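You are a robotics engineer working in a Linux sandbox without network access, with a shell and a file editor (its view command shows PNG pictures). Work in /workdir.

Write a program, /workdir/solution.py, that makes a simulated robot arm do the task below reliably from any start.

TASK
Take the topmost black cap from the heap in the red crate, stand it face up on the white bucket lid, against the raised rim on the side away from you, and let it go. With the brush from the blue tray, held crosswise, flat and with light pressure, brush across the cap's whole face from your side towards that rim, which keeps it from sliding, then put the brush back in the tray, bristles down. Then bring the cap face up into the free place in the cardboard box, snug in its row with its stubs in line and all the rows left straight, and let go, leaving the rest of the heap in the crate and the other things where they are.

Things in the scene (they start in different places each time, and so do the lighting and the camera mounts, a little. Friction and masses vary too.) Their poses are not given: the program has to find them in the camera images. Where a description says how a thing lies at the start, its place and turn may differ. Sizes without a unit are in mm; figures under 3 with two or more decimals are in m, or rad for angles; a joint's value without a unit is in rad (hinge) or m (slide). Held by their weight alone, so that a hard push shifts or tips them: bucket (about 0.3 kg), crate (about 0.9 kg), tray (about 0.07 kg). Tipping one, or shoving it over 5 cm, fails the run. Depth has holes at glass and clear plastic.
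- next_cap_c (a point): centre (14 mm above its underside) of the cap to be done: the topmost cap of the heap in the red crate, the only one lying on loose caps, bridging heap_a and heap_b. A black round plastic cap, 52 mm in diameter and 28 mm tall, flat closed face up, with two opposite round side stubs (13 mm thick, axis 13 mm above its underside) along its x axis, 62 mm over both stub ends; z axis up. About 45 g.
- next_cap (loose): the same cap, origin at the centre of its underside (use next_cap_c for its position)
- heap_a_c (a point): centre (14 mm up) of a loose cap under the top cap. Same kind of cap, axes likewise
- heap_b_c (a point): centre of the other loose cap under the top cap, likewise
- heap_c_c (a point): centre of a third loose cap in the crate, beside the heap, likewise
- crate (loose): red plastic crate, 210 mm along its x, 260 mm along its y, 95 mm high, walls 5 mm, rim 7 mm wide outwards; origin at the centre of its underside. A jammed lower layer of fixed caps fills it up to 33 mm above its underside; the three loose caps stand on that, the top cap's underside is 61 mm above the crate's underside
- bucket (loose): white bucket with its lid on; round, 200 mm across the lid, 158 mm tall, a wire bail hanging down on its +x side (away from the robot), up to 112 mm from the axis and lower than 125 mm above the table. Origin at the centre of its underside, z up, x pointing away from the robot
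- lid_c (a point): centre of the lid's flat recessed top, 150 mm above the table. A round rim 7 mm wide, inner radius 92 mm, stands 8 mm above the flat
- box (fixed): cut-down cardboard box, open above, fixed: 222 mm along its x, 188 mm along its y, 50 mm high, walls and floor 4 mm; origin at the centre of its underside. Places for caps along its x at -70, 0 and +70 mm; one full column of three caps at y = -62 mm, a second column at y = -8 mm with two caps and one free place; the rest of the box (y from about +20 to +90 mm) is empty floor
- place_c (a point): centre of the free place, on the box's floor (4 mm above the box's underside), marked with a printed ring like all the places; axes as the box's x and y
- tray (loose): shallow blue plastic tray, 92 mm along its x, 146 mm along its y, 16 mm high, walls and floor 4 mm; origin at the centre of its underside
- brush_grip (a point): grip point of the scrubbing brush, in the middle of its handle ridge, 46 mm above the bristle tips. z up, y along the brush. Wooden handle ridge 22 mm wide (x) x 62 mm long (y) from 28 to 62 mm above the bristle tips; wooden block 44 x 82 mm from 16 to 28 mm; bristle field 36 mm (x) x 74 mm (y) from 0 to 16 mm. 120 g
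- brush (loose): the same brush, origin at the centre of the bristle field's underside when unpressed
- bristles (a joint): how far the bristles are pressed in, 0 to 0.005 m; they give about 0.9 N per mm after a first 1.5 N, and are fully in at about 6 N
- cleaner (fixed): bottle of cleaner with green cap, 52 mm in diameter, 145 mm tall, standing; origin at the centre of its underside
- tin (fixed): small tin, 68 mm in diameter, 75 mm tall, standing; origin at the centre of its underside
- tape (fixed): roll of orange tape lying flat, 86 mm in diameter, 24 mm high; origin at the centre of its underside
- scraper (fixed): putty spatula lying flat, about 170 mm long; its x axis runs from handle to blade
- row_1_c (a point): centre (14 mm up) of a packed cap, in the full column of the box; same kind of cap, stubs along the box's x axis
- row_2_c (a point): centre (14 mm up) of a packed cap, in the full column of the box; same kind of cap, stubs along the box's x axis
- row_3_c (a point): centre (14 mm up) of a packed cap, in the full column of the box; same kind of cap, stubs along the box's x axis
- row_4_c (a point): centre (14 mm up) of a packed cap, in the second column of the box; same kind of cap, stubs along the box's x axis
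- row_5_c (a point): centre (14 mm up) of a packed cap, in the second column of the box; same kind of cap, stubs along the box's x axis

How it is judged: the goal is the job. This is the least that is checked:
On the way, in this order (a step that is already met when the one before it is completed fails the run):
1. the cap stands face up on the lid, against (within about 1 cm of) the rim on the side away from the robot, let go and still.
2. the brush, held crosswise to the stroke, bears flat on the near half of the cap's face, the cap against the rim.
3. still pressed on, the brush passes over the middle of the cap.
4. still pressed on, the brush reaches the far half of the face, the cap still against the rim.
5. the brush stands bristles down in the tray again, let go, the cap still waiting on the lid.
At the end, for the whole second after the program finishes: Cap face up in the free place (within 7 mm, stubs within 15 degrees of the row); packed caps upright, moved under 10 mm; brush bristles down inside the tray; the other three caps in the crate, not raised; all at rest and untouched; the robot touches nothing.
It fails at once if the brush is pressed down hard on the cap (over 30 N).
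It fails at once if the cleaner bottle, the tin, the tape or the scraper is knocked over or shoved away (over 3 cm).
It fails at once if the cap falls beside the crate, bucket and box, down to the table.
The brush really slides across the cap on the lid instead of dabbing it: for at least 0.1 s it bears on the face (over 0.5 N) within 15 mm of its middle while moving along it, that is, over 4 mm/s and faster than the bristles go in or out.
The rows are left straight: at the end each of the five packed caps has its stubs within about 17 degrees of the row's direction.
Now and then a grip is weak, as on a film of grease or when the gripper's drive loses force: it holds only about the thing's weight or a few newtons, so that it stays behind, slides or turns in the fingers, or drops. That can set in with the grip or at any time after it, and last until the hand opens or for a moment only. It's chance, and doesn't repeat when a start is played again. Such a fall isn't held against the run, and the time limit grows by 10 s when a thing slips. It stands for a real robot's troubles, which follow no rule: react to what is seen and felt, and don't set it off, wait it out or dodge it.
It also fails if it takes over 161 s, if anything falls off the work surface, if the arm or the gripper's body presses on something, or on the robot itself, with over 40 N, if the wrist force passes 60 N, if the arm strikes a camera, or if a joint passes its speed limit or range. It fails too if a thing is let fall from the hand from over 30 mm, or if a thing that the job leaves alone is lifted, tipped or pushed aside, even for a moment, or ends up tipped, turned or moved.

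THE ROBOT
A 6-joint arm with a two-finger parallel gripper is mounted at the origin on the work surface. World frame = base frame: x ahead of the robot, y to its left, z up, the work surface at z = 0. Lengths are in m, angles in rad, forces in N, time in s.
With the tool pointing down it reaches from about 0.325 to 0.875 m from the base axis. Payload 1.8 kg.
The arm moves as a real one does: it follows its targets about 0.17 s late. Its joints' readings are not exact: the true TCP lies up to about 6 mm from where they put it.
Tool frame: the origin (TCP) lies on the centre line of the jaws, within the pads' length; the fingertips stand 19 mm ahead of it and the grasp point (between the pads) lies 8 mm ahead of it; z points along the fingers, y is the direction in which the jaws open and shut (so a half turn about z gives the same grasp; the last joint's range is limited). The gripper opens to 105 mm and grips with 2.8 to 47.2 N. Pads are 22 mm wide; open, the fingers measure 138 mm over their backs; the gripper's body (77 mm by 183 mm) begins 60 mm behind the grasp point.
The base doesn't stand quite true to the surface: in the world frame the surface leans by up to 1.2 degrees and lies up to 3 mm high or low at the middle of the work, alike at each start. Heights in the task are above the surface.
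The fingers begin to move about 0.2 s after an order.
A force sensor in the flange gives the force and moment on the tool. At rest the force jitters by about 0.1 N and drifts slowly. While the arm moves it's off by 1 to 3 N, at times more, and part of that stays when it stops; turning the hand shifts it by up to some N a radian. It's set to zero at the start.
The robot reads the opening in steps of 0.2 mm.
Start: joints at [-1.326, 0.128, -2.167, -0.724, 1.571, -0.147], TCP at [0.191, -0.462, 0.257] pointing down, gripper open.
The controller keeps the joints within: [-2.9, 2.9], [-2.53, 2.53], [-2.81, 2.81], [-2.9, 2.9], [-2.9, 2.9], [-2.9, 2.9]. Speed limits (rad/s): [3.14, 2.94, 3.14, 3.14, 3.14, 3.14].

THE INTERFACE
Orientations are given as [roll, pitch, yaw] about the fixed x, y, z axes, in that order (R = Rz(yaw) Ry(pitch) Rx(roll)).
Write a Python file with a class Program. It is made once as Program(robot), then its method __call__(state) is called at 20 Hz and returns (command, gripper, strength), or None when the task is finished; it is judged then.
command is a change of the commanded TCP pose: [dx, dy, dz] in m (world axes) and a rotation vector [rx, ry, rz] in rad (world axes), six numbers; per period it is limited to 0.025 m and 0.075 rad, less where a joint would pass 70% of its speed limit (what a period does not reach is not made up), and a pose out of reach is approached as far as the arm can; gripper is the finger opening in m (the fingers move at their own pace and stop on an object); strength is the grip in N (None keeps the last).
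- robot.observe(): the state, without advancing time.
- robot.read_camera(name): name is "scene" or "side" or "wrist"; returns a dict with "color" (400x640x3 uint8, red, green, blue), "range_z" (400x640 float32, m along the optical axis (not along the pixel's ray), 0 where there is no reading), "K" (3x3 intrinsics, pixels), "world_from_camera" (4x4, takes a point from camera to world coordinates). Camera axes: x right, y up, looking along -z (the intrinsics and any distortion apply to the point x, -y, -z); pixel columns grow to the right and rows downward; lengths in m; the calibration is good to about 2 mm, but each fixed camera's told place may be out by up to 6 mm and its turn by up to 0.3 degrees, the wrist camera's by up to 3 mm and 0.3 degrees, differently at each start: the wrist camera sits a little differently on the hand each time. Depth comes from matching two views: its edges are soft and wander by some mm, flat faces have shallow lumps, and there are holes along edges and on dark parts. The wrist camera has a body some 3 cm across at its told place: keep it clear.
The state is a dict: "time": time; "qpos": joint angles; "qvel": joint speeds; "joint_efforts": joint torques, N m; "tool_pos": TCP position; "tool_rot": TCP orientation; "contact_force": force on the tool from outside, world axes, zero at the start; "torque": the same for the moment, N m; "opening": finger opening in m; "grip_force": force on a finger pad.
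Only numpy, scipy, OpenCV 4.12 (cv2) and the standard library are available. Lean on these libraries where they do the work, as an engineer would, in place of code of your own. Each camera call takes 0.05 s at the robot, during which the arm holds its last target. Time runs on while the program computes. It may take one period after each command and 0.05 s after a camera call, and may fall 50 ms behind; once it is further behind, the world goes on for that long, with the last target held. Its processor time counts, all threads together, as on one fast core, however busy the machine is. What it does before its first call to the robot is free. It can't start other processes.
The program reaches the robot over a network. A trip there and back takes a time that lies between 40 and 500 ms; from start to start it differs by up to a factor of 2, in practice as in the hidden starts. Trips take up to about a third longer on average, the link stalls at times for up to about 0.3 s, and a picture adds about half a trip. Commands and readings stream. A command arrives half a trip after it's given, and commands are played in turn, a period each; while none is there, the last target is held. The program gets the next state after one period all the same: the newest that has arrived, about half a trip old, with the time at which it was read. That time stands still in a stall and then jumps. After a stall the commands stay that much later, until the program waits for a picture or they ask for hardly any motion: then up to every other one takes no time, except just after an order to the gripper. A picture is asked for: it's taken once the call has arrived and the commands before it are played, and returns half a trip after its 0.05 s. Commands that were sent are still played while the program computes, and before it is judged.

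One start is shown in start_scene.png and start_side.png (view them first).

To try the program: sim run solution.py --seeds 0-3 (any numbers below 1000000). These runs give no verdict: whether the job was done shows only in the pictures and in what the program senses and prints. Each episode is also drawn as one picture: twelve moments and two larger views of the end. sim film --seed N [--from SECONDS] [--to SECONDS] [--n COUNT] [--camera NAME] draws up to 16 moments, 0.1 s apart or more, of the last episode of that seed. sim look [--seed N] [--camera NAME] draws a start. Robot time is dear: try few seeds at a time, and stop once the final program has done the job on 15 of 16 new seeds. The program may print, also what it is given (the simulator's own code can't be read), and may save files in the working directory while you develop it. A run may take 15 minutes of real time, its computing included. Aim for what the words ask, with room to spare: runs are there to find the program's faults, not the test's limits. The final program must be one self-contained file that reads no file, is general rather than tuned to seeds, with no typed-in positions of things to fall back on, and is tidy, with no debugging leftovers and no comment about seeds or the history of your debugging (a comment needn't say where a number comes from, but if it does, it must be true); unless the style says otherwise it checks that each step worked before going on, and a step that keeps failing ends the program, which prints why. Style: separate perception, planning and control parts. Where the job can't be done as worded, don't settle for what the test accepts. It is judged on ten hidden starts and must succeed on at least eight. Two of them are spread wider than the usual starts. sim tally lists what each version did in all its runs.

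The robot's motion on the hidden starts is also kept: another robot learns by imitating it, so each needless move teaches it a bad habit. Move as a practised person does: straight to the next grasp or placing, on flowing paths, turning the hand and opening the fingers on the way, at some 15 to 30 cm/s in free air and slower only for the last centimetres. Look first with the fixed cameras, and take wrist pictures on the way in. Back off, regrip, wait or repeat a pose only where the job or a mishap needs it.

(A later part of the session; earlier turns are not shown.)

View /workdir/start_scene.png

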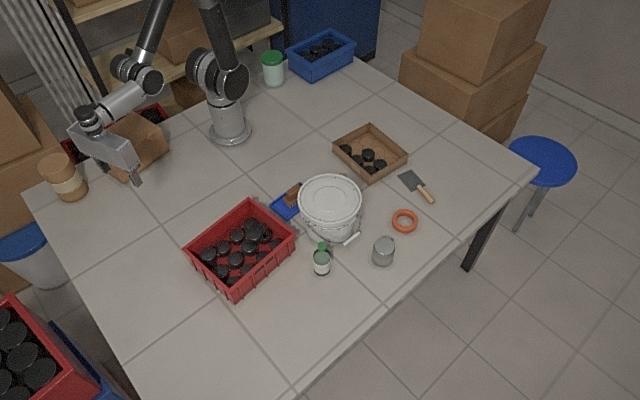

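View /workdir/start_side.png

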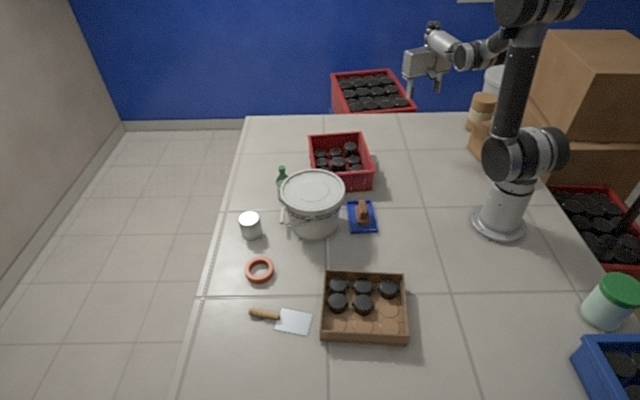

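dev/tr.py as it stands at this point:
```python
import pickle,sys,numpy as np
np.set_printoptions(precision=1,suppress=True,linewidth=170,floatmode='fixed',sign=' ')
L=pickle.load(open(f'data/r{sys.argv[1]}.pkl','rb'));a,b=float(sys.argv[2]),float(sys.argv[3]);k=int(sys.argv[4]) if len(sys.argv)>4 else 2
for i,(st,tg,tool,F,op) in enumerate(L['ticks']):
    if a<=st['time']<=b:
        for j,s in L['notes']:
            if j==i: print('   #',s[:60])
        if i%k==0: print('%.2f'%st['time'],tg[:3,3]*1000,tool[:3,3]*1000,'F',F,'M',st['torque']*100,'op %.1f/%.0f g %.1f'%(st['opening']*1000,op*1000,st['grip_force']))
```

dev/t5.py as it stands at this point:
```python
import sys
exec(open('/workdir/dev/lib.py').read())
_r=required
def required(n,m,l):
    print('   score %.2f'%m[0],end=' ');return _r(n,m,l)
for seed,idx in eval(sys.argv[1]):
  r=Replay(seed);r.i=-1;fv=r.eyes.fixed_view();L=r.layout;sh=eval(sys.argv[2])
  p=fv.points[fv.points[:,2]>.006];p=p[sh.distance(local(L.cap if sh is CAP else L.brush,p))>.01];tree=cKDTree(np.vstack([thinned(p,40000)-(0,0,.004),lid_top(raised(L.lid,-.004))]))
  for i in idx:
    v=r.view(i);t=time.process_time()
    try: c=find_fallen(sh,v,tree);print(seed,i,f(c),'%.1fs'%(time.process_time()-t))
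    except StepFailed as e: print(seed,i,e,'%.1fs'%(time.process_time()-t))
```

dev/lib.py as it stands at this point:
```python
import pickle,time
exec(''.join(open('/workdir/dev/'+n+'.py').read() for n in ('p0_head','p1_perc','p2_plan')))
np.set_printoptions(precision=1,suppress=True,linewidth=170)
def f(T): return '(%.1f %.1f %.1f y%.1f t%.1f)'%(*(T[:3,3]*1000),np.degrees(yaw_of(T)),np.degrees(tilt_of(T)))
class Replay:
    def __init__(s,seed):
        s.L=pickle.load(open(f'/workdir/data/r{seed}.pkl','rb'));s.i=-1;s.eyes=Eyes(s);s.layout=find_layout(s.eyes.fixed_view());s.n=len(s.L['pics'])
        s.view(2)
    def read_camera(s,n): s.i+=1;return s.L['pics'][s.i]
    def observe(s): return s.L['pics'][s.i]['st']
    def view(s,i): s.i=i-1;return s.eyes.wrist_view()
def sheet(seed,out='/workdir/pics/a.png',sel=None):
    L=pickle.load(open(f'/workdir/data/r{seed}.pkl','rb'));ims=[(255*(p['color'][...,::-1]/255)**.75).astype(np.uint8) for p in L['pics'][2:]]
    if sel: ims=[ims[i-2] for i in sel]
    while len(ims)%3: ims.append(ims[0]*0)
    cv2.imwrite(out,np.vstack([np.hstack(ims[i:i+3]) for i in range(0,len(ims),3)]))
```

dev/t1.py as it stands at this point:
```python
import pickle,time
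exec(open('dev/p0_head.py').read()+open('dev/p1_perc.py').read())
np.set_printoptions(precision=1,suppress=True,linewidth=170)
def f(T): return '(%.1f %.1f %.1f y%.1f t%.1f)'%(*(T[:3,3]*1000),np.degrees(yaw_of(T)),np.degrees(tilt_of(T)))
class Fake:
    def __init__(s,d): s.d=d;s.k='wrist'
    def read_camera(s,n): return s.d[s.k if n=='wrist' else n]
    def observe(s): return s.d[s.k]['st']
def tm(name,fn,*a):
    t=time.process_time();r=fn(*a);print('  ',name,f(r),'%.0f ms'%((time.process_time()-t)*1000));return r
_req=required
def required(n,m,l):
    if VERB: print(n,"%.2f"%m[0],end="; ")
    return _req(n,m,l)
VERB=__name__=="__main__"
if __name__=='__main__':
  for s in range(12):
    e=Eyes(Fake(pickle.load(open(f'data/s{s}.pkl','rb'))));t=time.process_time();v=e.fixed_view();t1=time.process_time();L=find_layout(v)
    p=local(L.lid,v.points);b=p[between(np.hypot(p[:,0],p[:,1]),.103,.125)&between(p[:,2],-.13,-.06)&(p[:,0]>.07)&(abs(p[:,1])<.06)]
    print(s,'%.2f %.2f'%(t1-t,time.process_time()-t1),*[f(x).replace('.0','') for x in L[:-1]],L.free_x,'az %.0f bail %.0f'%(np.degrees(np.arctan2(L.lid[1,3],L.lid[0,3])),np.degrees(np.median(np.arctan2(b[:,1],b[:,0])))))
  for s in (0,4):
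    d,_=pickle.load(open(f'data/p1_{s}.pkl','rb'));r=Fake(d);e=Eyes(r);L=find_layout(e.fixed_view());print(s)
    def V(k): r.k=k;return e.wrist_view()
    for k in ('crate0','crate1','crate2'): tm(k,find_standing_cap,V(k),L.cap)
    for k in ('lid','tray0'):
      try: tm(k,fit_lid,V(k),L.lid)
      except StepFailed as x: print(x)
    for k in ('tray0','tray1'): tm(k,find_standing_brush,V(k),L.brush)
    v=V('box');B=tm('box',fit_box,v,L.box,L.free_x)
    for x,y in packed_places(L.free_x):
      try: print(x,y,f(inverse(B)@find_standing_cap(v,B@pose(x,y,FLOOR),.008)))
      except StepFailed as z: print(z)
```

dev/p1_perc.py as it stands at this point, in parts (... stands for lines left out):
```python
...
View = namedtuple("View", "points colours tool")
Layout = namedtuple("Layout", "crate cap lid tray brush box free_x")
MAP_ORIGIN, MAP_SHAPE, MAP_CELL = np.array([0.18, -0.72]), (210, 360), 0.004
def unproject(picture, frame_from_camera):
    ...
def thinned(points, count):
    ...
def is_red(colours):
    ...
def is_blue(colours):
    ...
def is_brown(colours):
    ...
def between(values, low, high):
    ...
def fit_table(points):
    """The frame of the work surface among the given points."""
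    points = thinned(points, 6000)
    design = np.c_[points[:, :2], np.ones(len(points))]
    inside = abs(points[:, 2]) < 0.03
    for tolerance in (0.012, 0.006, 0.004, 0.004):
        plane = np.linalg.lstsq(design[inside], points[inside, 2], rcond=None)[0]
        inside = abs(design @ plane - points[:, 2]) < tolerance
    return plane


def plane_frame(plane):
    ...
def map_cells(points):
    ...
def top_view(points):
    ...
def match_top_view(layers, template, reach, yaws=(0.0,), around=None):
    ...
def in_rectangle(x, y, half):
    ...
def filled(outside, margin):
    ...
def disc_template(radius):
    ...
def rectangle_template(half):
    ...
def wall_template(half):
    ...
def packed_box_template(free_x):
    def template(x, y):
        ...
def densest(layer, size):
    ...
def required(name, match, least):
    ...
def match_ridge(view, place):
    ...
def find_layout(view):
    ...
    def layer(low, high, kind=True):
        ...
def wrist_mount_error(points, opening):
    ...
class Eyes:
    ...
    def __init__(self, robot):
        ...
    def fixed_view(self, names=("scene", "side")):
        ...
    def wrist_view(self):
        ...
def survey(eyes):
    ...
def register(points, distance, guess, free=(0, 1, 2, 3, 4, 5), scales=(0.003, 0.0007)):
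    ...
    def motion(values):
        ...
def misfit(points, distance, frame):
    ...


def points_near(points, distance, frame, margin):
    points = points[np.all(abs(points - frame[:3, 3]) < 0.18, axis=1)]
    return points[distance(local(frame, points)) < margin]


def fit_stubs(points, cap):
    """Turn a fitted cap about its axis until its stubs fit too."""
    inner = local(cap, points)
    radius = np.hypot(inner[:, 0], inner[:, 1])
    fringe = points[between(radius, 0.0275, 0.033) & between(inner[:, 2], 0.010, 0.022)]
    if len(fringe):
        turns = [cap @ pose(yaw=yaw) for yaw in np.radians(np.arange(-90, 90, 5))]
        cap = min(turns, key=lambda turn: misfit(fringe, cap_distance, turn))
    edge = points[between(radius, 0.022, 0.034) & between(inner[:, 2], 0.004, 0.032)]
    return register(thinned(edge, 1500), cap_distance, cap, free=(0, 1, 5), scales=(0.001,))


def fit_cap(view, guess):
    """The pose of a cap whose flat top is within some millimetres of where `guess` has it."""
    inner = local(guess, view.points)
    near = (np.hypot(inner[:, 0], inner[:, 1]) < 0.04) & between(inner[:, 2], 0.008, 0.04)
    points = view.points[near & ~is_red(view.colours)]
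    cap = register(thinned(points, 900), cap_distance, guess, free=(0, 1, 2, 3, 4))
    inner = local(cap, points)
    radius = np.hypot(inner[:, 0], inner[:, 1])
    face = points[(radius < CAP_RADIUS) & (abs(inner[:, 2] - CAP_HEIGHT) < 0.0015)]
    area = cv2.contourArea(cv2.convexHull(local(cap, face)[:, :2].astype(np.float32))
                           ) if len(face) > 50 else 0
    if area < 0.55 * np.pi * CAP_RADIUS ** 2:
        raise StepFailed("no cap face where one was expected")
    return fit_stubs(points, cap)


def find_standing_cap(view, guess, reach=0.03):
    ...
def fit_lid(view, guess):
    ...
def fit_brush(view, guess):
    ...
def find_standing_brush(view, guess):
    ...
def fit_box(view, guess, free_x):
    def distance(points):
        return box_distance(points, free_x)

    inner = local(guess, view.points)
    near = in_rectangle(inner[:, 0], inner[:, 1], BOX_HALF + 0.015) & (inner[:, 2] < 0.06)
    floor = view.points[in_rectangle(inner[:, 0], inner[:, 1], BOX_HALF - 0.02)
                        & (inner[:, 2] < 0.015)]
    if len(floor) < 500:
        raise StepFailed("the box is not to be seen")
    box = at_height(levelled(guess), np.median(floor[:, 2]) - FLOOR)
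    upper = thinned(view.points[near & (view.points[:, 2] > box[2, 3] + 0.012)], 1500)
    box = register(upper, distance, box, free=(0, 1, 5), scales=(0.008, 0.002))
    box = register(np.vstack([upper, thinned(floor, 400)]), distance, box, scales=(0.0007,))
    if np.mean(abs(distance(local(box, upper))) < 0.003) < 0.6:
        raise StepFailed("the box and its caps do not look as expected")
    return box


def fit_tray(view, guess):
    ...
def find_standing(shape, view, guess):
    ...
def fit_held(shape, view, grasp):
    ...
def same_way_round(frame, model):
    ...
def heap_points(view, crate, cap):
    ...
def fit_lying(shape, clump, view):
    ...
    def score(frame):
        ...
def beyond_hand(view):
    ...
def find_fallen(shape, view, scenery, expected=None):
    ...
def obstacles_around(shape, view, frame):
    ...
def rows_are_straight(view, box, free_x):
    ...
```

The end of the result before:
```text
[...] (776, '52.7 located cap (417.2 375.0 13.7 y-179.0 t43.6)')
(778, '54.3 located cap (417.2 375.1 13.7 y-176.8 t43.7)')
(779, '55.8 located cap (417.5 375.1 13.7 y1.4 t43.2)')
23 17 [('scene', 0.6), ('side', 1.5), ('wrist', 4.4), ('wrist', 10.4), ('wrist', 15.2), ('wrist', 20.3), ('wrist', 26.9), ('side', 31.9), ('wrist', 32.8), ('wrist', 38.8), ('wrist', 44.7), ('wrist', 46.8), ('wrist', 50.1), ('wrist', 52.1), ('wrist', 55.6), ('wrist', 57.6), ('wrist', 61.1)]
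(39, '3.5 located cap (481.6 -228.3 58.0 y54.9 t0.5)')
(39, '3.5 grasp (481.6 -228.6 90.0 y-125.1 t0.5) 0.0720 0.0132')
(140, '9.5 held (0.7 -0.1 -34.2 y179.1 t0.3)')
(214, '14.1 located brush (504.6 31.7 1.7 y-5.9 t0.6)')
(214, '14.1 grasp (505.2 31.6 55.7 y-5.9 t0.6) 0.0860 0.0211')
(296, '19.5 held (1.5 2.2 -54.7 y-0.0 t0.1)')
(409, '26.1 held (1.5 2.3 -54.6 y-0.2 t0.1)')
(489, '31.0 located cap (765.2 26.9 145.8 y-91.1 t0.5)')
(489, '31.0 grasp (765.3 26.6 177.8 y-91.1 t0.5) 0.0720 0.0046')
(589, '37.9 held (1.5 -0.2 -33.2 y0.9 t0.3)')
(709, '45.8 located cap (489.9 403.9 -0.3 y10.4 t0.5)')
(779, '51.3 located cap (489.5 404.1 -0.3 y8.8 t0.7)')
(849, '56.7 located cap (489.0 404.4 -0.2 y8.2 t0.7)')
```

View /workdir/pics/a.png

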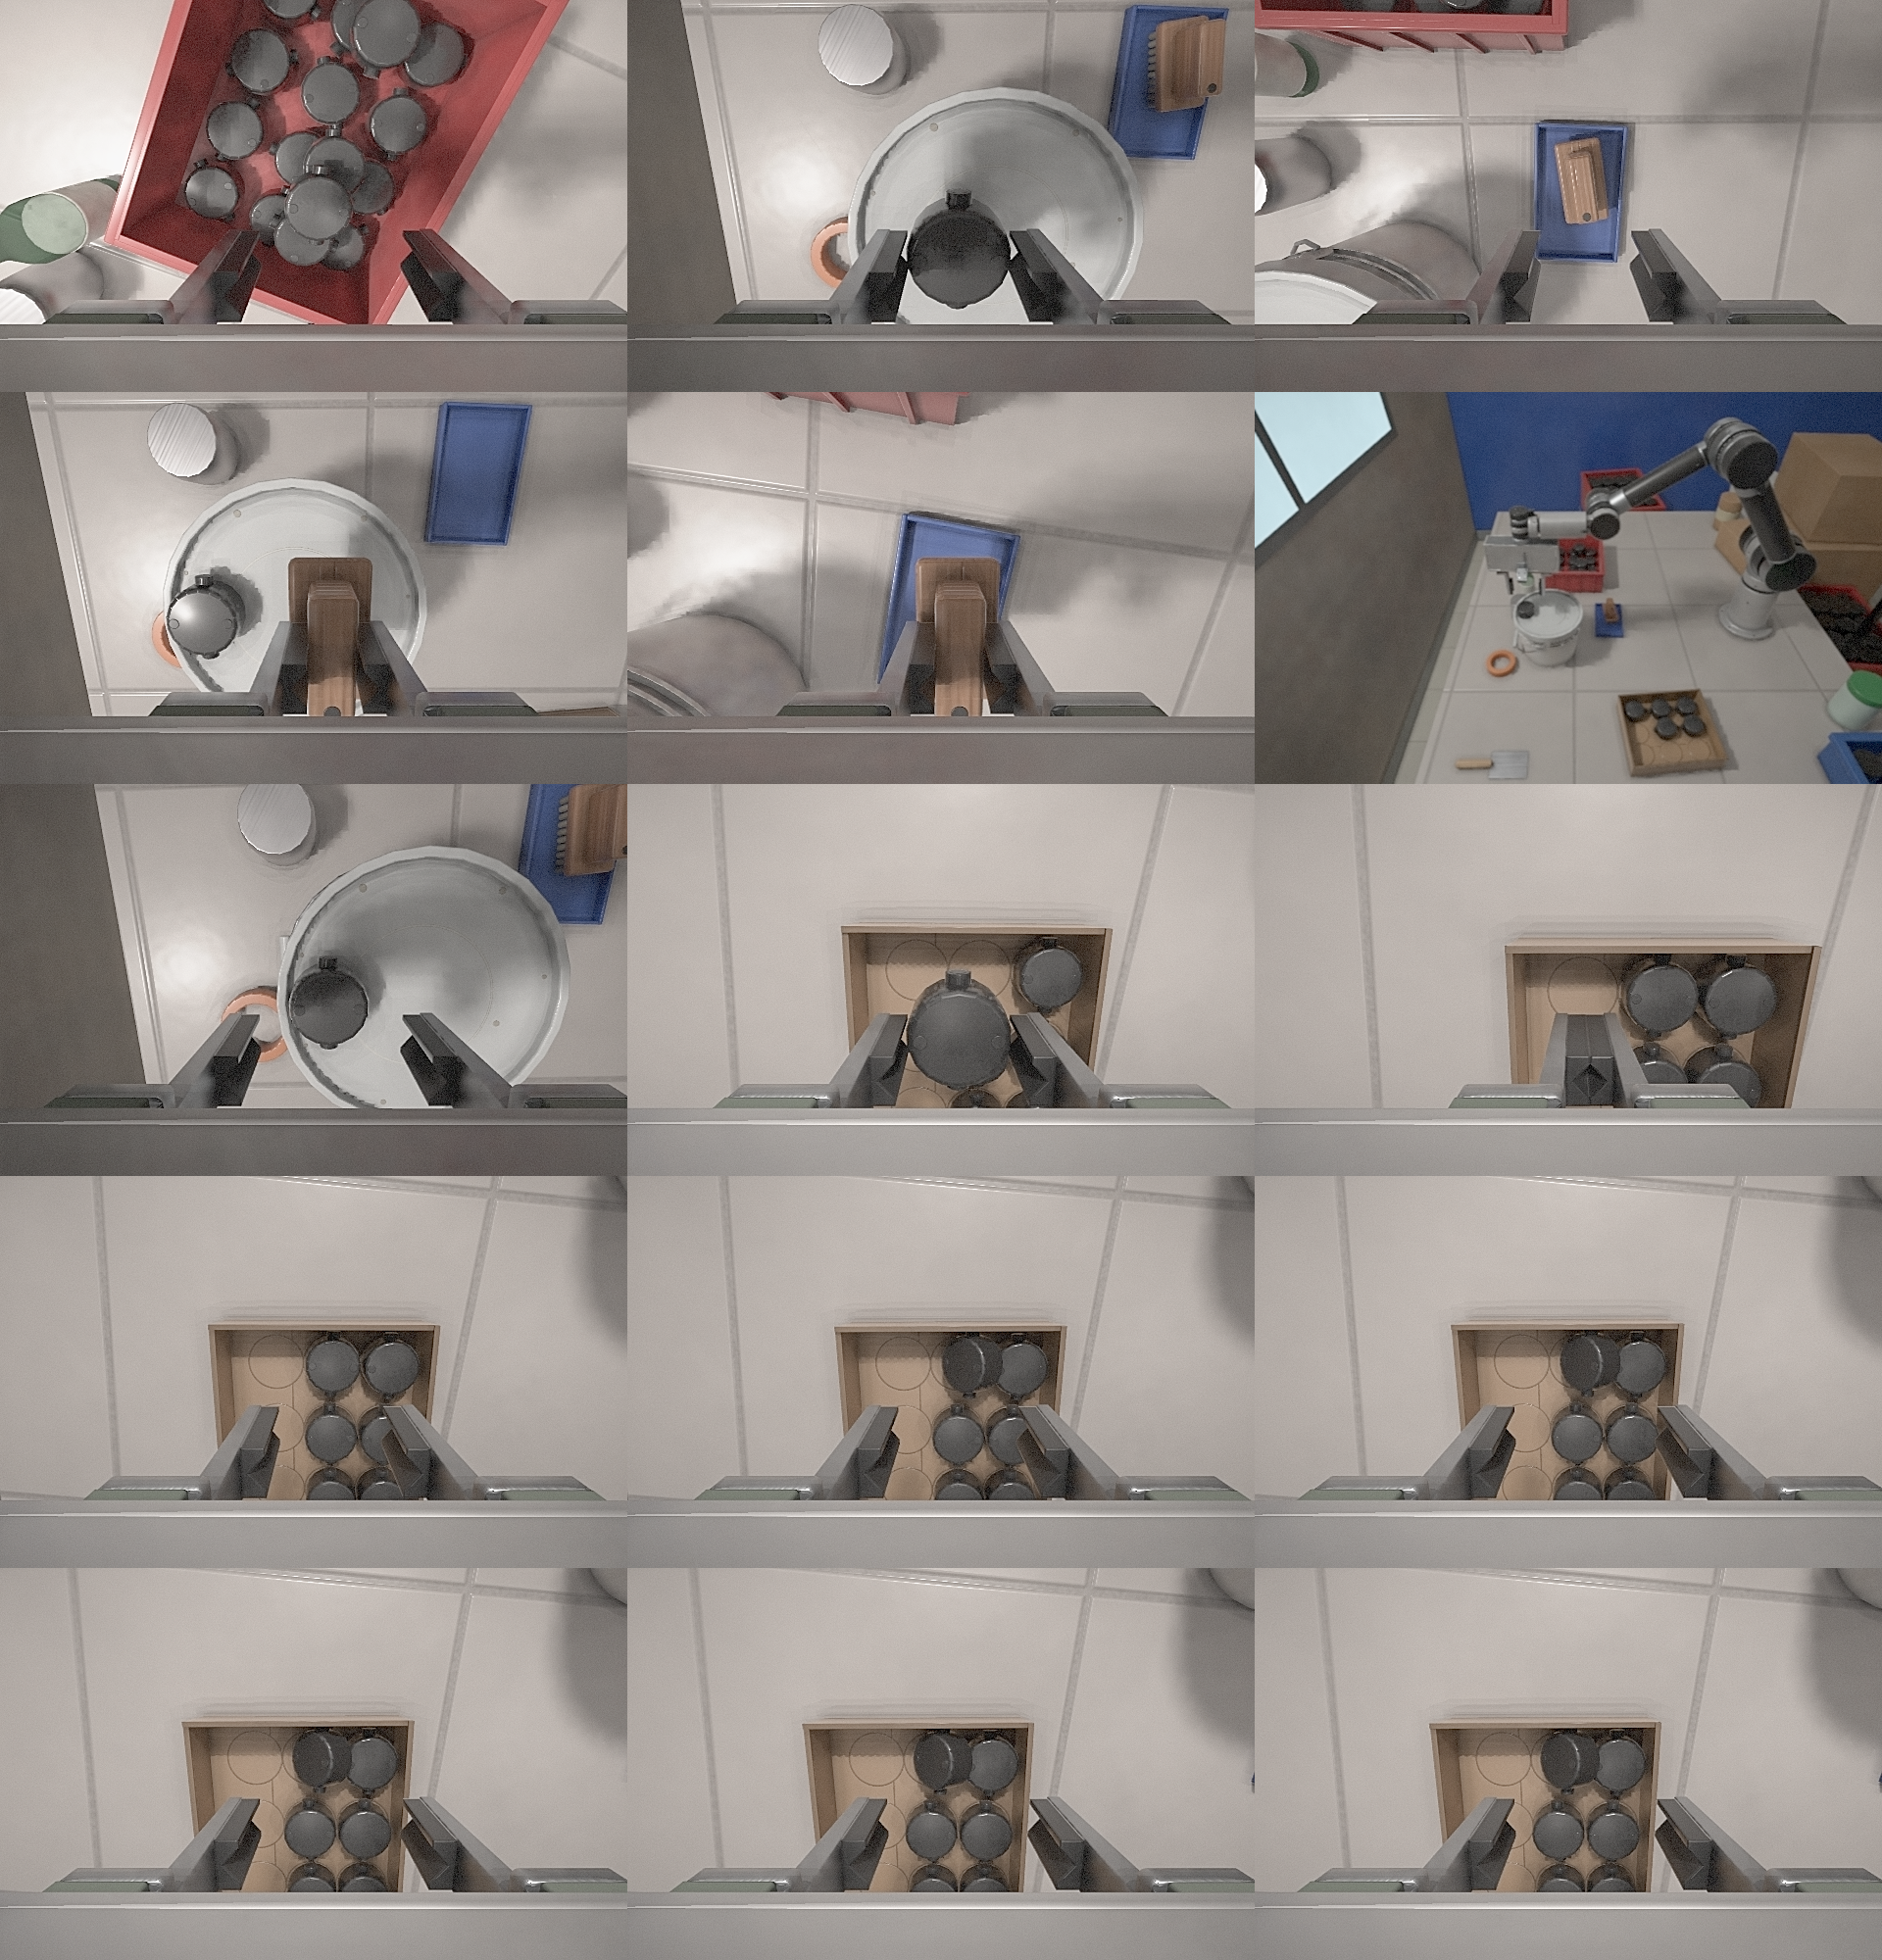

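```bash
cd /workdir; cat > dev/t8.py <<'E'
exec(open('dev/lib.py').read())
ims=[]
for s,i in ((21,10),(23,10),(20,-1),(22,-1),(2,-1),(4,-1)):
    R=Replay(s); i=i%R.n; v=R.view(i); fx=R.layout.free_x
    box=fit_box(v,R.layout.box,fx)
    p=local(box,v.points); im=np.zeros((420,520,3),np.uint8)
    m=(abs(p[:,0])<.125)&(abs(p[:,1])<.1)
    p=p[m];o=np.argsort(p[:,2]);p=p[o]
    col=cv2.applyColorMap(np.clip(p[:,2]/.04*255,0,255).astype(np.uint8)[:,None],cv2.COLORMAP_TURBO)[:,0]
    im[(210-p[:,1]*2000).astype(int),(260+p[:,0]*2000).astype(int)]=col
    out=[]
    for x,y in packed_places(fx)+[(fx,OPEN_COLUMN_Y)]:
        pl=box@pose(x,y,FLOOR)
        try: c=inverse(pl)@find_standing_cap(v,pl,.012); out.append(f(c))
        except StepFailed as e: out.append('--')
    print(s,fx,out)
    ims.append(cv2.resize(im,None,fx=1.2,fy=1.2))
cv2.imwrite('pics/a.png',np.vstack([np.hstack(ims[:3]),np.hstack(ims[3:])]))
E
python3 dev/t8.py; python3 dev/tr.py 21 39.3 41.3 2;python3 dev/tr.py 23 40.8 42.6 2
```

View /workdir/pics/a.png

```text
21 0.07 ['--', '--', '(0.2 -2.2 -0.4 y3.2 t1.2)', '--', '--', '(1.8 -2.8 -1.0 y-61.8 t0.7)']
23 0.07 ['--', '(5.1 -4.7 0.1 y-95.5 t3.2)', '(-0.1 -2.4 -0.5 y-51.0 t1.3)', '--', '--', '(1.6 -3.2 -0.9 y-63.8 t0.7)']
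20 0.0 ['--', '(-0.2 -2.1 -0.1 y3.7 t0.7)', '(1.1 -2.1 -0.2 y-59.0 t0.6)', '--', '(-0.2 -2.3 -0.7 y5.6 t0.2)', '(0.4 -1.5 -0.6 y2.8 t0.2)']
22 -0.07 ['(-11.1 -3.1 -0.2 y45.3 t1.0)', '(0.1 -1.9 -0.1 y2.4 t0.8)', '--', '(0.2 -3.2 -0.6 y9.5 t0.0)', '--', '(0.4 -2.9 -0.9 y6.6 t0.3)']
2 0.0 ['(4.6 -10.4 0.1 y-89.0 t2.2)', '(1.5 -5.5 -0.1 y-58.4 t0.8)', '(-0.2 -5.1 -0.2 y1.8 t0.6)', '--', '(-0.2 -6.1 -0.7 y6.1 t0.4)', '(0.2 -6.3 -0.5 y-0.4 t0.9)']
4 -0.07 ['(-1.9 -2.7 -0.2 y57.3 t1.1)', '(0.8 -1.6 0.0 y-60.7 t0.6)', '(-24.3 -3.6 -0.1 y51.4 t2.4)', '(-0.1 -2.3 -0.5 y1.8 t0.3)', '--', '(1.5 -2.3 -0.8 y3.9 t0.4)']
39.43 [ 407.4  417.7   31.0] [ 405.6  418.6   38.1] F [-1.9  0.8 -0.2] M [ 0.9 -4.2  0.6] op 51.5/57 g 20.0
39.49 [ 407.4  417.7   36.4] [ 406.4  417.9   35.9] F [-1.6  0.4 -0.8] M [ 1.9 -3.7  2.3] op 51.5/57 g 20.0
39.58 [ 407.4  417.7   46.1] [ 407.1  417.3   33.2] F [-1.8  0.6 -0.6] M [ 1.1 -3.8  0.1] op 51.5/57 g 20.0
39.73 [ 407.3  418.8   53.8] [ 407.4  417.1   31.4] F [-1.6  0.8 -0.4] M [ 2.1 -0.4  1.6] op 51.5/0 g 20.0
39.79 [ 406.9  423.9   56.8] [ 407.5  417.2   31.3] F [-1.8  0.9 -0.1] M [ 1.3 -1.8  0.6] op 51.5/0 g 20.0
39.93 [ 406.2  434.6   56.9] [ 407.7  417.3   31.5] F [-1.5  0.5  0.4] M [ 1.4 -1.8  1.2] op 55.5/0 g 0.0
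39.99 [ 405.1  449.0   56.9] [ 407.7  417.3   31.5] F [-1.6  0.4  0.2] M [ 0.8 -2.2  1.4] op 56.5/0 g 0.0
40.12 [ 404.4  459.6   56.9] [ 407.8  417.3   31.5] F [-1.5  0.7  0.5] M [ 2.0 -2.4  0.6] op 56.9/0 g 0.0
40.23 [ 404.0  464.7   54.9] [ 407.8  417.5   32.4] F [-1.3  0.5  0.1] M [ 2.3 -3.1  1.3] op 56.9/0 g 0.0
40.33 [ 403.9  465.8   48.2] [ 408.3  417.7   39.2] F [-0.9 -0.1 -0.3] M [ 1.1 -1.5  0.2] op 56.9/0 g 0.0
40.42 [ 403.9  465.8   38.2] [ 410.0  418.9   49.3] F [-1.6  0.5  0.2] M [ 2.8 -2.5 -0.6] op 56.9/0 g 0.0
40.52 [ 403.9  465.8   29.3] [ 410.6  419.3   57.0] F [-0.8 -0.1  0.3] M [-5.2 -6.9  0.1] op 52.9/0 g 0.0
40.62 [ 404.0  464.5   25.3] [ 409.5  423.2   58.0] F [-1.6 -0.4 -0.3] M [-5.7 -1.7  2.6] op 36.2/0 g 0.0
40.73 [ 404.3  460.9   24.9] [ 409.5  436.9   61.9] F [-0.6 -0.4  1.1] M [ 1.3 -4.6  2.1] op 15.9/0 g 0.0
40.81 [ 404.6  457.9   24.9] [ 408.1  447.4   62.1] F [-2.1  0.2  0.6] M [ 4.6 -4.0  3.3] op 4.0/0 g 0.0
40.92 [ 404.9  454.9   24.9] [ 405.3  458.8   59.0] F [-1.7  0.6 -0.1] M [ 5.7 -0.8  3.7] op 0.4/0 g 0.0
41.03 [ 405.2  451.9   24.9] [ 403.9  463.5   53.8] F [-1.0  0.9  1.1] M [ 4.2 -0.9  1.5] op 0.4/0 g 0.0
41.13 [ 405.4  448.9   24.9] [ 402.9  464.0   44.8] F [-1.6  0.7  0.7] M [ 1.8 -1.5  1.2] op 0.4/0 g 0.0
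41.20 [ 405.7  446.0   24.9] [ 403.1  464.3   38.6] F [-1.1  0.9  0.5] M [ 2.2 -2.1  1.4] op 0.4/0 g 0.0
40.83 [ 484.2  430.3   54.6] [ 481.6  432.1   37.9] F [-5.5  4.6 -0.3] M [-0.0 -2.8 18.5] op 51.5/57 g 20.0
40.88 [ 484.0  433.2   59.8] [ 482.5  431.4   36.8] F [-5.6  4.7 -0.2] M [-0.8 -3.0 20.6] op 51.5/0 g 20.0
40.98 [ 483.4  440.9   61.0] [ 483.4  430.7   35.7] F [-5.5  4.2  0.0] M [-0.2 -3.3 21.9] op 51.5/0 g 20.0
41.08 [ 482.4  454.0   61.0] [ 484.0  430.2   35.2] F [-6.0  4.2 -0.8] M [-1.0 -2.3 19.4] op 51.5/0 g 20.0
41.21 [ 481.3  467.3   61.0] [ 484.4  430.0   35.4] F [-5.6  4.4  0.2] M [ 0.9 -2.5 19.4] op 56.1/0 g 0.0
41.32 [ 480.7  475.2   60.6] [ 484.5  429.9   35.4] F [-5.9  4.5  0.5] M [ 0.4 -3.3 19.6] op 56.9/0 g 0.0
41.42 [ 480.5  478.2   56.5] [ 484.5  429.9   35.4] F [-6.0  4.2  0.2] M [ 0.8 -2.9 19.3] op 56.9/0 g 0.0
41.51 [ 480.4  478.4   47.5] [ 484.6  429.9   37.7] F [-6.0  4.5 -1.3] M [-1.4 -0.3 19.9] op 56.9/0 g 0.0
41.61 [ 480.4  478.4   37.5] [ 485.8  430.5   47.6] F [-5.4  4.2  0.2] M [-0.8 -1.1 18.7] op 56.9/0 g 0.0
41.70 [ 480.4  478.3   30.8] [ 487.3  431.3   57.7] F [-5.8  4.2  1.2] M [-1.0 -3.4 18.6] op 56.9/0 g 0.0
41.83 [ 480.7  475.2   29.0] [ 486.8  433.5   61.6] F [-5.8  3.5 -0.7] M [-8.7 -3.0 19.2] op 42.2/0 g 0.0
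41.92 [ 481.1  472.1   29.0] [ 487.1  444.3   65.7] F [-5.8  3.3  0.8] M [-3.6 -3.4 20.0] op 25.3/0 g 0.0
42.02 [ 481.4  469.1   29.0] [ 485.2  460.1   66.9] F [-4.9  4.8  0.9] M [ 2.3 -3.3 19.2] op 5.6/0 g 0.0
42.11 [ 481.8  466.1   29.0] [ 482.7  469.0   64.2] F [-5.3  4.8 -0.1] M [ 3.7 -1.2 19.8] op 1.0/0 g 0.0
42.20 [ 482.1  463.1   29.0] [ 481.1  474.8   60.5] F [-5.8  4.8  0.1] M [ 1.9 -3.5 19.8] op 0.4/0 g 0.0
42.33 [ 482.4  460.2   29.0] [ 479.3  476.5   50.4] F [-6.1  3.7 -0.2] M [ 0.6 -1.5 18.4] op 0.4/0 g 0.0
42.42 [ 482.8  457.2   28.9] [ 479.5  476.9   41.1] F [-5.4  4.4  0.4] M [ 1.9 -2.8 18.0] op 0.4/0 g 0.0
42.52 [ 483.1  454.2   28.9] [ 479.1  476.7   33.1] F [-5.1  4.2  0.3] M [ 1.4 -2.8 19.3] op 0.4/0 g 0.0
```

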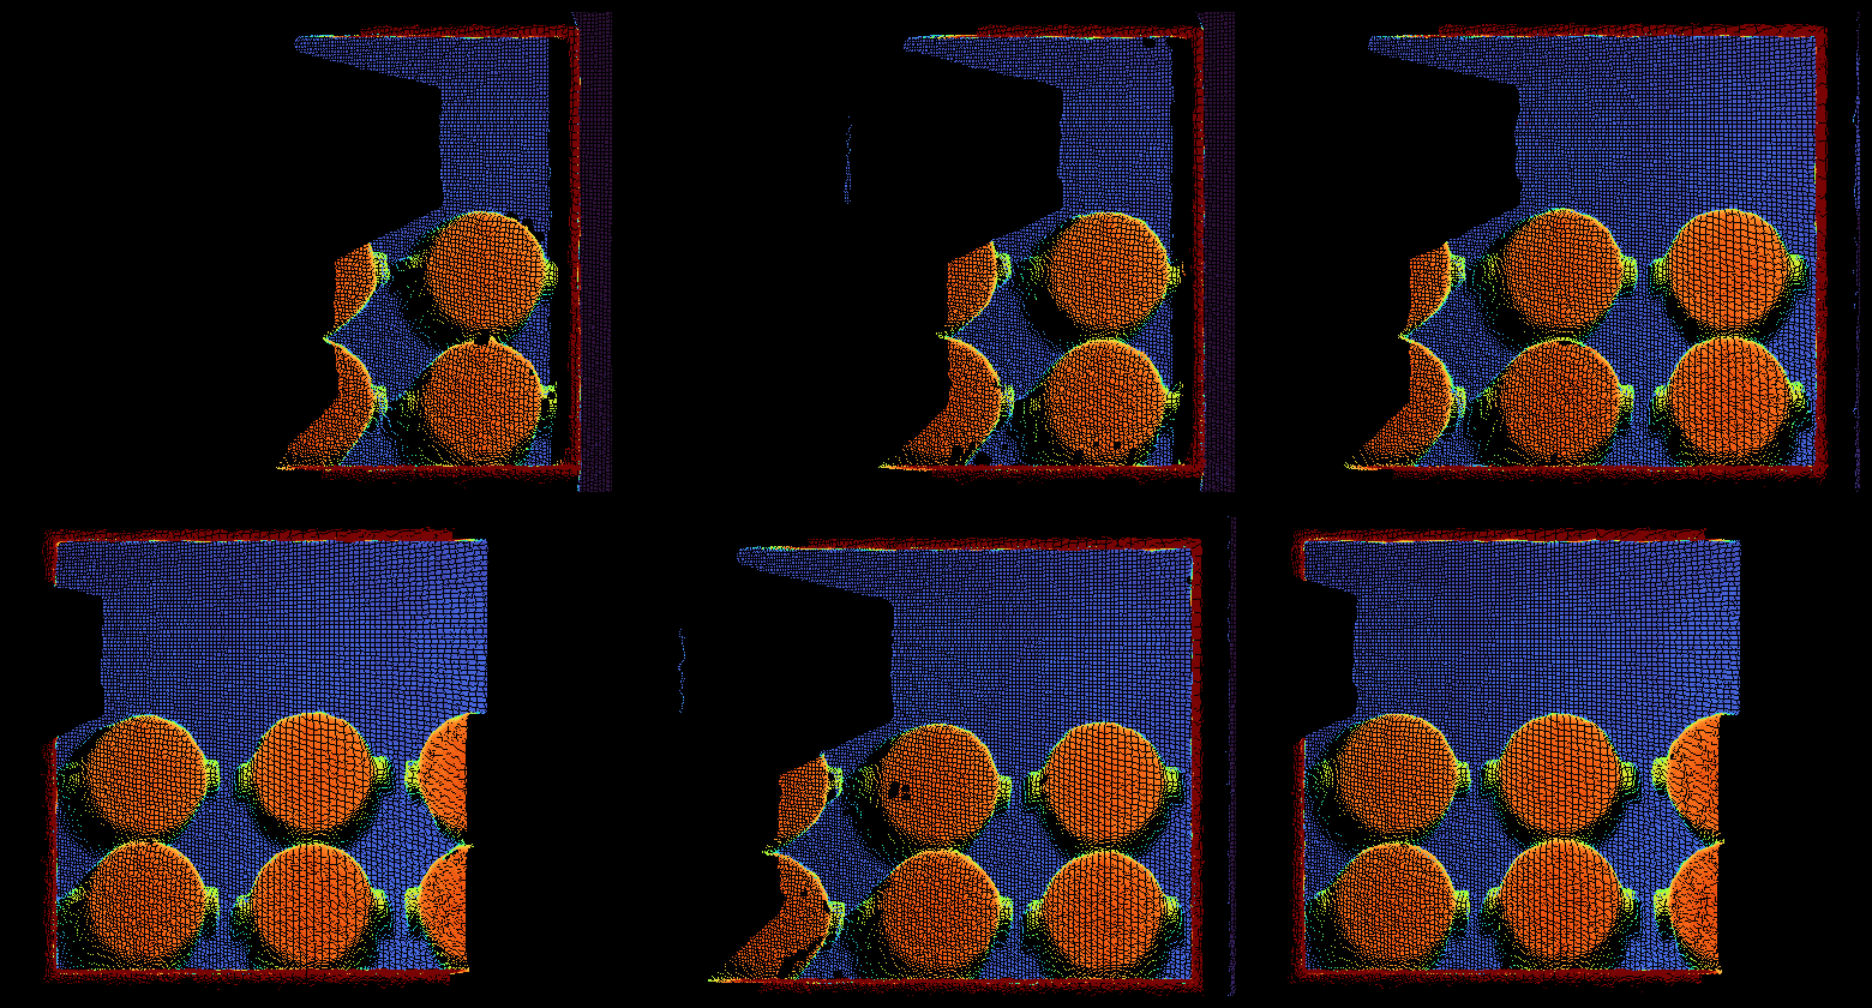

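```bash
cd /workdir; cp dev/p1_perc.py dev/p1_old.txt; python3 - <<'E'
s=open('dev/p1_perc.py').read()
a=s.index('def fit_stubs');b=s.index('def fit_cap(')
s=s[:a]+'''def fit_stubs(points, cap):
    """Turn a fitted cap about its axis until its stubs fit too.

    Seen from above, a stub is a patch of middling height; neighbours and walls stand higher.
    """
    inner = local(cap, points)
    radius, z = np.hypot(inner[:, 0], inner[:, 1]), inner[:, 2]
    _, first, cell = np.unique(np.round(inner[:, :2] / 0.0015) @ (1, 1000),
                               return_index=True, return_inverse=True)
    top = np.zeros(len(first))
    np.maximum.at(top, cell, z)
    patches = inner[first[between(radius[first], 0.027, 0.032) & between(top, 0.015, 0.022)]]
    yaws = np.radians(np.arange(-90, 90, 3))
    sideways = patches[:, :2] @ np.array([-np.sin(yaws), np.cos(yaws)])
    cap = cap @ pose(yaw=yaws[np.maximum(1 - (sideways / 0.008) ** 2, 0).sum(axis=0).argmax()])
    own = cap_distance(local(cap, points)) < 0.002
    edge = points[own & (radius > 0.022) & ((radius < 0.0275) | (top[cell] < 0.022))]
    return register(thinned(edge, 1500), cap_distance, cap, free=(0, 1, 5), scales=(0.001,))


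'''+s[b:]
s=s.replace('''    box = register(np.vstack([upper, thinned(floor, 400)])''','''    shifts = FLOOR * np.array([-1, -0.5, 0, 0.5, 1])      # a wall's two faces are easily confused
    box = min((box @ pose(x, y) for x in shifts for y in shifts),
              key=lambda shifted: misfit(upper, distance, shifted))
    box = register(np.vstack([upper, thinned(floor, 400)])''')
s=s.replace('"""The frame of the work surface among the given points."""','"""Slopes in x and y, and height, of the work surface among the given points."""')
open('dev/p1_perc.py','w').write(s)
E
cat > dev/t9.py <<'E'
exec(open('dev/lib.py').read())
old=dict(globals()); exec(open('dev/p1_old.txt').read(),old)
for s in (0,2,4,6,9,10,20,21,22,23,912):
    R=Replay(s); fx=R.layout.free_x
    v=R.view(2); print(s,fx,'heap',f(inverse(old['find_standing_cap'](v,R.layout.cap))@find_standing_cap(v,R.layout.cap)))
    first=None
    for i in range(3,R.n):
        if R.L['pics'][i]['name']!='wrist': continue
        v=R.view(i)
        if R.L['pics'][i]['st']['grip_force']>5 and abs(R.L['pics'][i]['st']['opening']-.052)<.003:
            g=v.tool@inverse(CAP_GRASP)
            try: print('   held',f(inverse(g)@old['fit_cap'](v,g)),f(inverse(g)@fit_cap(v,g)))
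            except StepFailed: pass
        if distance_xy(v.tool,R.layout.lid@pose(x=.03))<.06 and v.tool[2,3]>.2:
            g=rim_spot(R.layout.lid)
            try: print('   lid',f(old['find_standing_cap'](v,g)),f(find_standing_cap(v,g)))
            except StepFailed: pass
        if distance_xy(v.tool,R.layout.box)>.13 : continue
        try: box=fit_box(v,R.layout.box,fx); ob=old['fit_box'](v,R.layout.box,fx)
        except StepFailed as e: print(e); continue
        if first is None: first=box
        out=[]
        for x,y in packed_places(fx)+[(fx,OPEN_COLUMN_Y)]:
            pl=box@pose(x,y,FLOOR)
            try: c=inverse(pl)@find_standing_cap(v,pl,.012); out.append('(%.0f %.0f y%.0f)'%(c[0,3]*1e3,c[1,3]*1e3,np.degrees(yaw_of(c))))
            except StepFailed as e: out.append('--')
        print('   box',i,f(inverse(first)@box),'old',f(inverse(box)@ob),*out,rows_are_straight(v,box,fx))
E
python3 dev/t9.py
```

```text
0 -0.07 heap (-0.0 -0.0 0.0 y0.0 t0.0)
   held (-1.1 0.3 -1.9 y0.4 t0.6) (-1.1 0.3 -1.9 y0.4 t0.6)
   lid (779.1 62.8 143.1 y-91.7 t0.5) (779.0 62.9 143.1 y-91.5 t0.5)
   lid (779.9 62.5 142.7 y86.8 t0.6) (778.6 62.9 142.6 y-90.6 t0.6)
   held (1.2 -0.0 -1.3 y2.1 t0.6) (1.2 -0.0 -1.3 y2.1 t0.6)
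   box 8 (0.0 0.0 0.0 y-0.0 t0.0) old (0.0 0.0 0.0 y-0.0 t0.0) (1 -1 y4) (-1 -2 y1) (-1 -2 y-98) (-0 -3 y-1) (0 -3 y-6) -- True
   box 9 (-0.0 -0.2 -0.3 y-0.1 t0.1) old (0.0 0.0 -0.0 y0.0 t0.0) (-4 -4 y-90) (0 -2 y0) (-25 -3 y53) (0 -3 y-6) -- (1 -2 y3) False
2 0.0 heap (-0.0 -0.0 0.0 y0.0 t0.0)
   held (-0.2 -0.4 -1.6 y-0.5 t0.2) (-0.2 -0.4 -1.6 y-0.5 t0.2)
   lid (589.6 92.3 146.2 y-89.5 t0.6) (589.5 92.2 146.2 y-89.3 t0.6)
   lid (588.7 91.5 146.0 y-89.0 t0.6) (588.5 91.5 146.0 y-89.4 t0.6)
   held (-0.3 -0.5 -1.4 y0.2 t0.2) (-0.3 -0.5 -1.4 y0.3 t0.2)
   box 10 (0.0 0.0 -0.0 y0.0 t0.0) old (0.0 0.0 -0.0 y0.0 t0.0) -- (1 -1 y5) (-0 -2 y4) -- (0 -2 y5) -- True
   box 11 (0.2 -0.2 0.0 y-0.1 t0.1) old (0.0 3.8 -0.0 y0.0 t0.0) (4 -6 y33) (1 -2 y5) (-0 -1 y3) -- (0 -2 y6) (0 -2 y-1) True
4 -0.07 heap (-0.0 -0.0 0.0 y0.0 t0.0)
   held (-1.8 0.3 -2.1 y-0.3 t0.7) (-1.8 0.3 -2.1 y-0.3 t0.7)
   lid (664.0 -0.9 144.4 y-88.6 t0.6) (664.0 -0.7 144.4 y-90.7 t0.6)
   lid (662.5 -0.9 144.4 y-89.4 t0.5) (662.2 -0.9 144.4 y-88.8 t0.5)
   held (-0.5 0.2 -1.2 y-0.2 t0.3) (-0.5 0.2 -1.2 y-0.2 t0.3)
   box 9 (0.0 0.0 0.0 y-0.0 t0.0) old (0.0 0.0 0.0 y-0.0 t0.0) (0 -2 y3) (-1 -1 y1) (0 -2 y-5) (-1 -2 y1) (-1 -4 y-11) -- True
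   box 10 (-0.5 -0.3 -0.1 y0.0 t0.1) old (0.0 0.0 -0.0 y0.0 t0.0) (-4 -3 y-49) (1 -1 y3) (-25 -3 y-52) (-0 -1 y0) -- (1 -1 y2) False
6 -0.07 heap (0.1 -0.2 0.0 y0.5 t0.0)
   held (2.0 -0.1 -1.5 y0.4 t0.1) (2.0 -0.1 -1.5 y0.4 t0.1)
   lid (768.0 68.4 143.0 y87.9 t0.9) (767.9 68.5 143.0 y88.1 t0.9)
   lid (767.4 68.5 142.5 y-90.7 t0.3) (767.1 68.4 142.5 y-90.3 t0.3)
   held (1.9 -0.3 -1.5 y0.5 t0.4) (1.9 -0.3 -1.5 y0.5 t0.4)
   box 9 (0.0 -0.0 -0.0 y-0.0 t0.0) old (0.0 -0.0 -0.0 y-0.0 t0.0) (0 -2 y2) (-1 -2 y1) (-2 -2 y-60) (1 -3 y4) (-1 -3 y-9) -- True
   box 10 (0.2 -0.0 -0.3 y0.0 t0.1) old (0.0 0.0 0.0 y-0.0 t0.0) (0 -2 y-1) (-0 -2 y2) -- (0 -3 y4) (-24 -8 y-31) (-0 -3 y3) True
9 0.0 heap (-0.0 -0.0 0.0 y0.0 t0.0)
   held (-1.0 -0.2 -1.7 y0.2 t0.3) (-1.0 -0.2 -1.7 y0.2 t0.3)
   lid (751.7 -12.9 148.5 y87.7 t0.3) (751.1 -13.0 148.5 y-90.5 t0.3)
   lid (748.8 -13.6 148.1 y-89.4 t0.4) (748.6 -13.7 148.1 y-89.1 t0.4)
   held (0.5 -0.3 -0.6 y0.2 t0.6) (0.5 -0.3 -0.6 y0.2 t0.6)
   box 9 (-0.0 0.0 0.0 y0.0 t0.0) old (-0.0 0.0 0.0 y0.0 t0.0) -- (0 -1 y-0) (-1 -2 y-2) -- (0 -3 y8) -- True
   box 10 (-0.0 -0.3 -0.1 y-0.0 t0.1) old (0.0 -0.0 0.0 y-0.0 t0.0) -- (0 -1 y0) (-1 -2 y-2) -- (0 -3 y6) (2 -1 y-3) True
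10 0.0 heap (0.0 -0.0 -0.0 y-0.0 t0.0)
   held (-1.3 0.2 -2.2 y-0.5 t0.4) (-1.3 0.2 -2.2 y-0.5 t0.4)
   lid (659.1 -117.3 144.6 y-90.5 t0.3) (659.0 -117.3 144.6 y-90.3 t0.3)
   lid (659.1 -117.1 144.2 y-91.9 t0.2) (658.6 -117.1 144.2 y-91.1 t0.2)
   held (-1.0 -0.1 -1.5 y1.6 t0.3) (-1.0 -0.1 -1.5 y1.6 t0.3)
   box 8 (0.0 0.0 0.0 y-0.0 t0.0) old (0.0 0.0 0.0 y-0.0 t0.0) -- (-0 -2 y3) (-1 -2 y-0) -- (0 -3 y-8) -- True
   box 9 (0.1 -0.3 -0.2 y0.0 t0.1) old (0.0 0.0 0.0 y-0.0 t0.0) (-0 -2 y1) (-0 -1 y-2) (-1 -2 y-0) -- (0 -3 y4) (1 -2 y0) True
20 0.0 heap (0.0 -0.0 0.0 y0.0 t0.0)
   held (-1.1 -0.1 -1.3 y0.2 t0.2) (-1.1 -0.1 -1.3 y0.2 t0.2)
   lid (767.3 68.4 143.0 y-89.6 t0.6) (767.2 68.4 143.0 y-89.6 t0.6)
   lid (767.2 67.8 143.1 y-90.2 t0.5) (766.8 67.8 143.1 y-90.8 t0.5)
   held (-0.1 0.1 -0.5 y0.1 t0.2) (-0.1 0.1 -0.5 y0.0 t0.2)
   box 9 (-0.0 0.0 0.0 y-0.0 t0.0) old (-0.0 0.0 0.0 y-0.0 t0.0) -- (-1 -1 y3) (1 -2 y6) -- (0 -2 y6) -- True
   box 10 (0.4 -0.5 -0.1 y0.1 t0.0) old (0.0 0.0 -0.0 y0.0 t0.0) -- (-0 -2 y4) (1 -2 y6) -- (-0 -2 y5) (0 -1 y2) True
21 0.07 heap (0.0 0.0 0.0 y-0.0 t0.0)
   held (-0.7 -0.3 -1.6 y-0.1 t0.5) (-0.7 -0.3 -1.6 y-0.1 t0.5)
   lid (714.0 106.6 141.5 y-91.2 t0.7) (713.9 106.7 141.5 y-91.1 t0.7)
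   lid (713.6 106.6 141.6 y-90.6 t0.6) (713.3 106.6 141.6 y-90.2 t0.6)
   held (1.1 -0.2 -1.3 y0.8 t0.3) (1.1 -0.2 -1.3 y0.8 t0.3)
   box 9 (-0.0 -0.0 0.0 y0.0 t0.0) old (-0.0 -0.0 0.0 y0.0 t0.0) -- -- (-0 -2 y-2) -- -- -- True
   box 10 (0.4 0.1 -0.4 y-0.2 t0.3) old (0.0 0.0 0.0 y0.0 t0.0) -- -- (-0 -2 y2) -- -- (1 -2 y-4) True
   box 11 (0.0 0.1 -0.3 y-0.1 t0.1) old (0.0 0.0 0.0 y0.0 t0.0) -- (-1 24 y38) (-0 -2 y2) -- (-0 0 y2) (1 -3 y-7) False
   box 12 (-0.0 0.0 -0.3 y-0.0 t0.2) old (-0.0 0.0 0.0 y0.0 t0.0) -- (0 20 y-38) (-1 -2 y2) -- (-0 0 y1) -- False
   box 13 (-0.2 0.2 -0.2 y-0.1 t0.1) old (0.0 0.0 0.0 y-0.0 t0.0) -- (-1 -0 y3) (0 -3 y-1) -- (-0 -0 y3) -- True
   box 14 (0.1 0.2 -0.3 y0.1 t0.2) old (0.0 0.0 0.0 y0.0 t0.0) -- (-1 0 y0) (-1 -3 y2) -- (-0 -0 y2) -- True
   box 15 (-0.1 0.3 -0.2 y-0.0 t0.2) old (0.0 0.0 0.0 y-0.0 t0.0) -- (-1 0 y0) (-1 -3 y0) -- (-0 -0 y4) -- True
   box 16 (-0.2 0.3 -0.2 y-0.0 t0.1) old (0.0 -0.0 -0.0 y0.0 t0.0) -- (-1 0 y-0) (-1 -2 y1) -- (0 0 y0) -- True
22 -0.07 heap (0.0 -0.0 0.0 y0.1 t0.0)
   held (1.6 0.0 -2.2 y0.4 t0.2) (1.6 0.0 -2.2 y0.4 t0.2)
   lid (765.5 -98.0 146.6 y-90.8 t0.3) (765.3 -98.0 146.6 y-90.6 t0.3)
   lid (765.4 -97.7 146.5 y-90.9 t0.4) (764.9 -97.7 146.5 y-89.9 t0.4)
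   held (-1.2 -0.1 -1.3 y1.5 t0.3) (-1.2 -0.1 -1.3 y1.5 t0.3)
   box 9 (-0.0 -0.0 0.0 y-0.0 t0.0) old (-0.0 -0.0 0.0 y-0.0 t0.0) (-0 -2 y5) (-0 -2 y2) (-5 -3 y82) (1 -3 y10) (0 -2 y-5) -- True
   box 10 (-0.2 -0.2 -0.1 y-0.1 t0.1) old (0.0 -0.0 0.0 y0.0 t0.0) (-11 -3 y-42) (0 -2 y2) -- (1 -3 y10) -- (0 -2 y5) False
23 0.07 heap (-0.0 -0.0 0.0 y-0.1 t0.0)
   held (0.6 -0.1 -2.2 y-0.9 t0.3) (0.6 -0.1 -2.2 y-0.9 t0.3)
   lid (767.0 26.2 145.6 y-92.6 t0.7) (766.3 26.3 145.6 y-91.2 t0.7)
   lid (765.2 26.9 145.8 y-91.1 t0.5) (764.9 26.9 145.8 y-90.7 t0.5)
   held (1.5 -0.2 -1.2 y1.0 t0.3) (1.5 -0.2 -1.2 y0.9 t0.3)
   box 9 (0.0 0.0 0.0 y-0.0 t0.0) old (0.0 0.0 0.0 y-0.0 t0.0) -- -- (-1 -2 y2) -- -- -- True
   box 10 (0.4 -0.1 -0.3 y-0.0 t0.2) old (-0.0 0.0 0.0 y0.0 t0.0) -- (3 -3 y8) (-0 -2 y3) -- -- (1 -2 y-2) True
   box 11 (-0.1 0.3 -0.2 y-0.2 t0.1) old (0.0 0.0 0.0 y0.0 t0.0) -- -- (-0 -2 y3) -- (-1 -0 y4) (1 -3 y2) False
   box 12 (0.4 -0.0 -0.3 y-0.0 t0.2) old (0.0 -0.0 0.0 y0.0 t0.0) -- (3 -4 y15) (-0 -2 y4) -- -- (2 -3 y-5) True
   box 13 (-0.0 0.3 -0.2 y-0.1 t0.1) old (0.0 0.0 -0.0 y-0.0 t0.0) -- -- (-1 -2 y3) -- (-1 -0 y3) (1 -3 y1) False
   box 14 (0.6 0.0 -0.5 y-0.1 t0.3) old (-0.0 0.0 0.0 y0.0 t0.0) -- (2 -3 y10) (-1 -2 y4) -- -- (1 -3 y1) True
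   box 15 (-0.1 0.3 -0.3 y0.0 t0.0) old (0.0 0.0 0.0 y-0.0 t0.0) -- -- (-1 -2 y3) -- (-1 -0 y3) (0 -3 y1) False
   box 16 (0.6 0.0 -0.4 y-0.1 t0.3) old (-0.0 0.0 0.0 y0.0 t0.0) -- (3 -4 y10) (-0 -3 y5) -- -- (0 -2 y-3) True
912 -0.07 heap (-0.0 -0.1 0.0 y-0.2 t0.0)
   held (-1.7 -0.3 -1.4 y0.9 t0.4) (-1.7 -0.3 -1.4 y0.9 t0.4)
   lid (740.4 102.0 144.9 y-91.4 t0.6) (740.3 102.1 144.9 y88.6 t0.6)
   lid (740.2 102.5 145.2 y-90.8 t0.6) (739.9 102.5 145.2 y-90.3 t0.6)
   held (2.1 -0.4 -1.4 y0.7 t0.3) (2.1 -0.4 -1.4 y0.7 t0.3)
   box 17 (0.0 0.0 0.0 y-0.0 t0.0) old (0.0 0.0 0.0 y-0.0 t0.0) (0 -0 y2) (-1 -2 y-2) (-1 -1 y-2) (-0 -2 y3) (-1 -4 y-10) -- True
   box 18 (-0.1 0.0 0.0 y-0.1 t0.1) old (0.0 0.0 0.0 y-0.0 t0.0) (-4 -3 y-32) (-0 -2 y-0) (-23 -3 y55) (-0 -3 y-8) -- (2 -3 y-2) False
```

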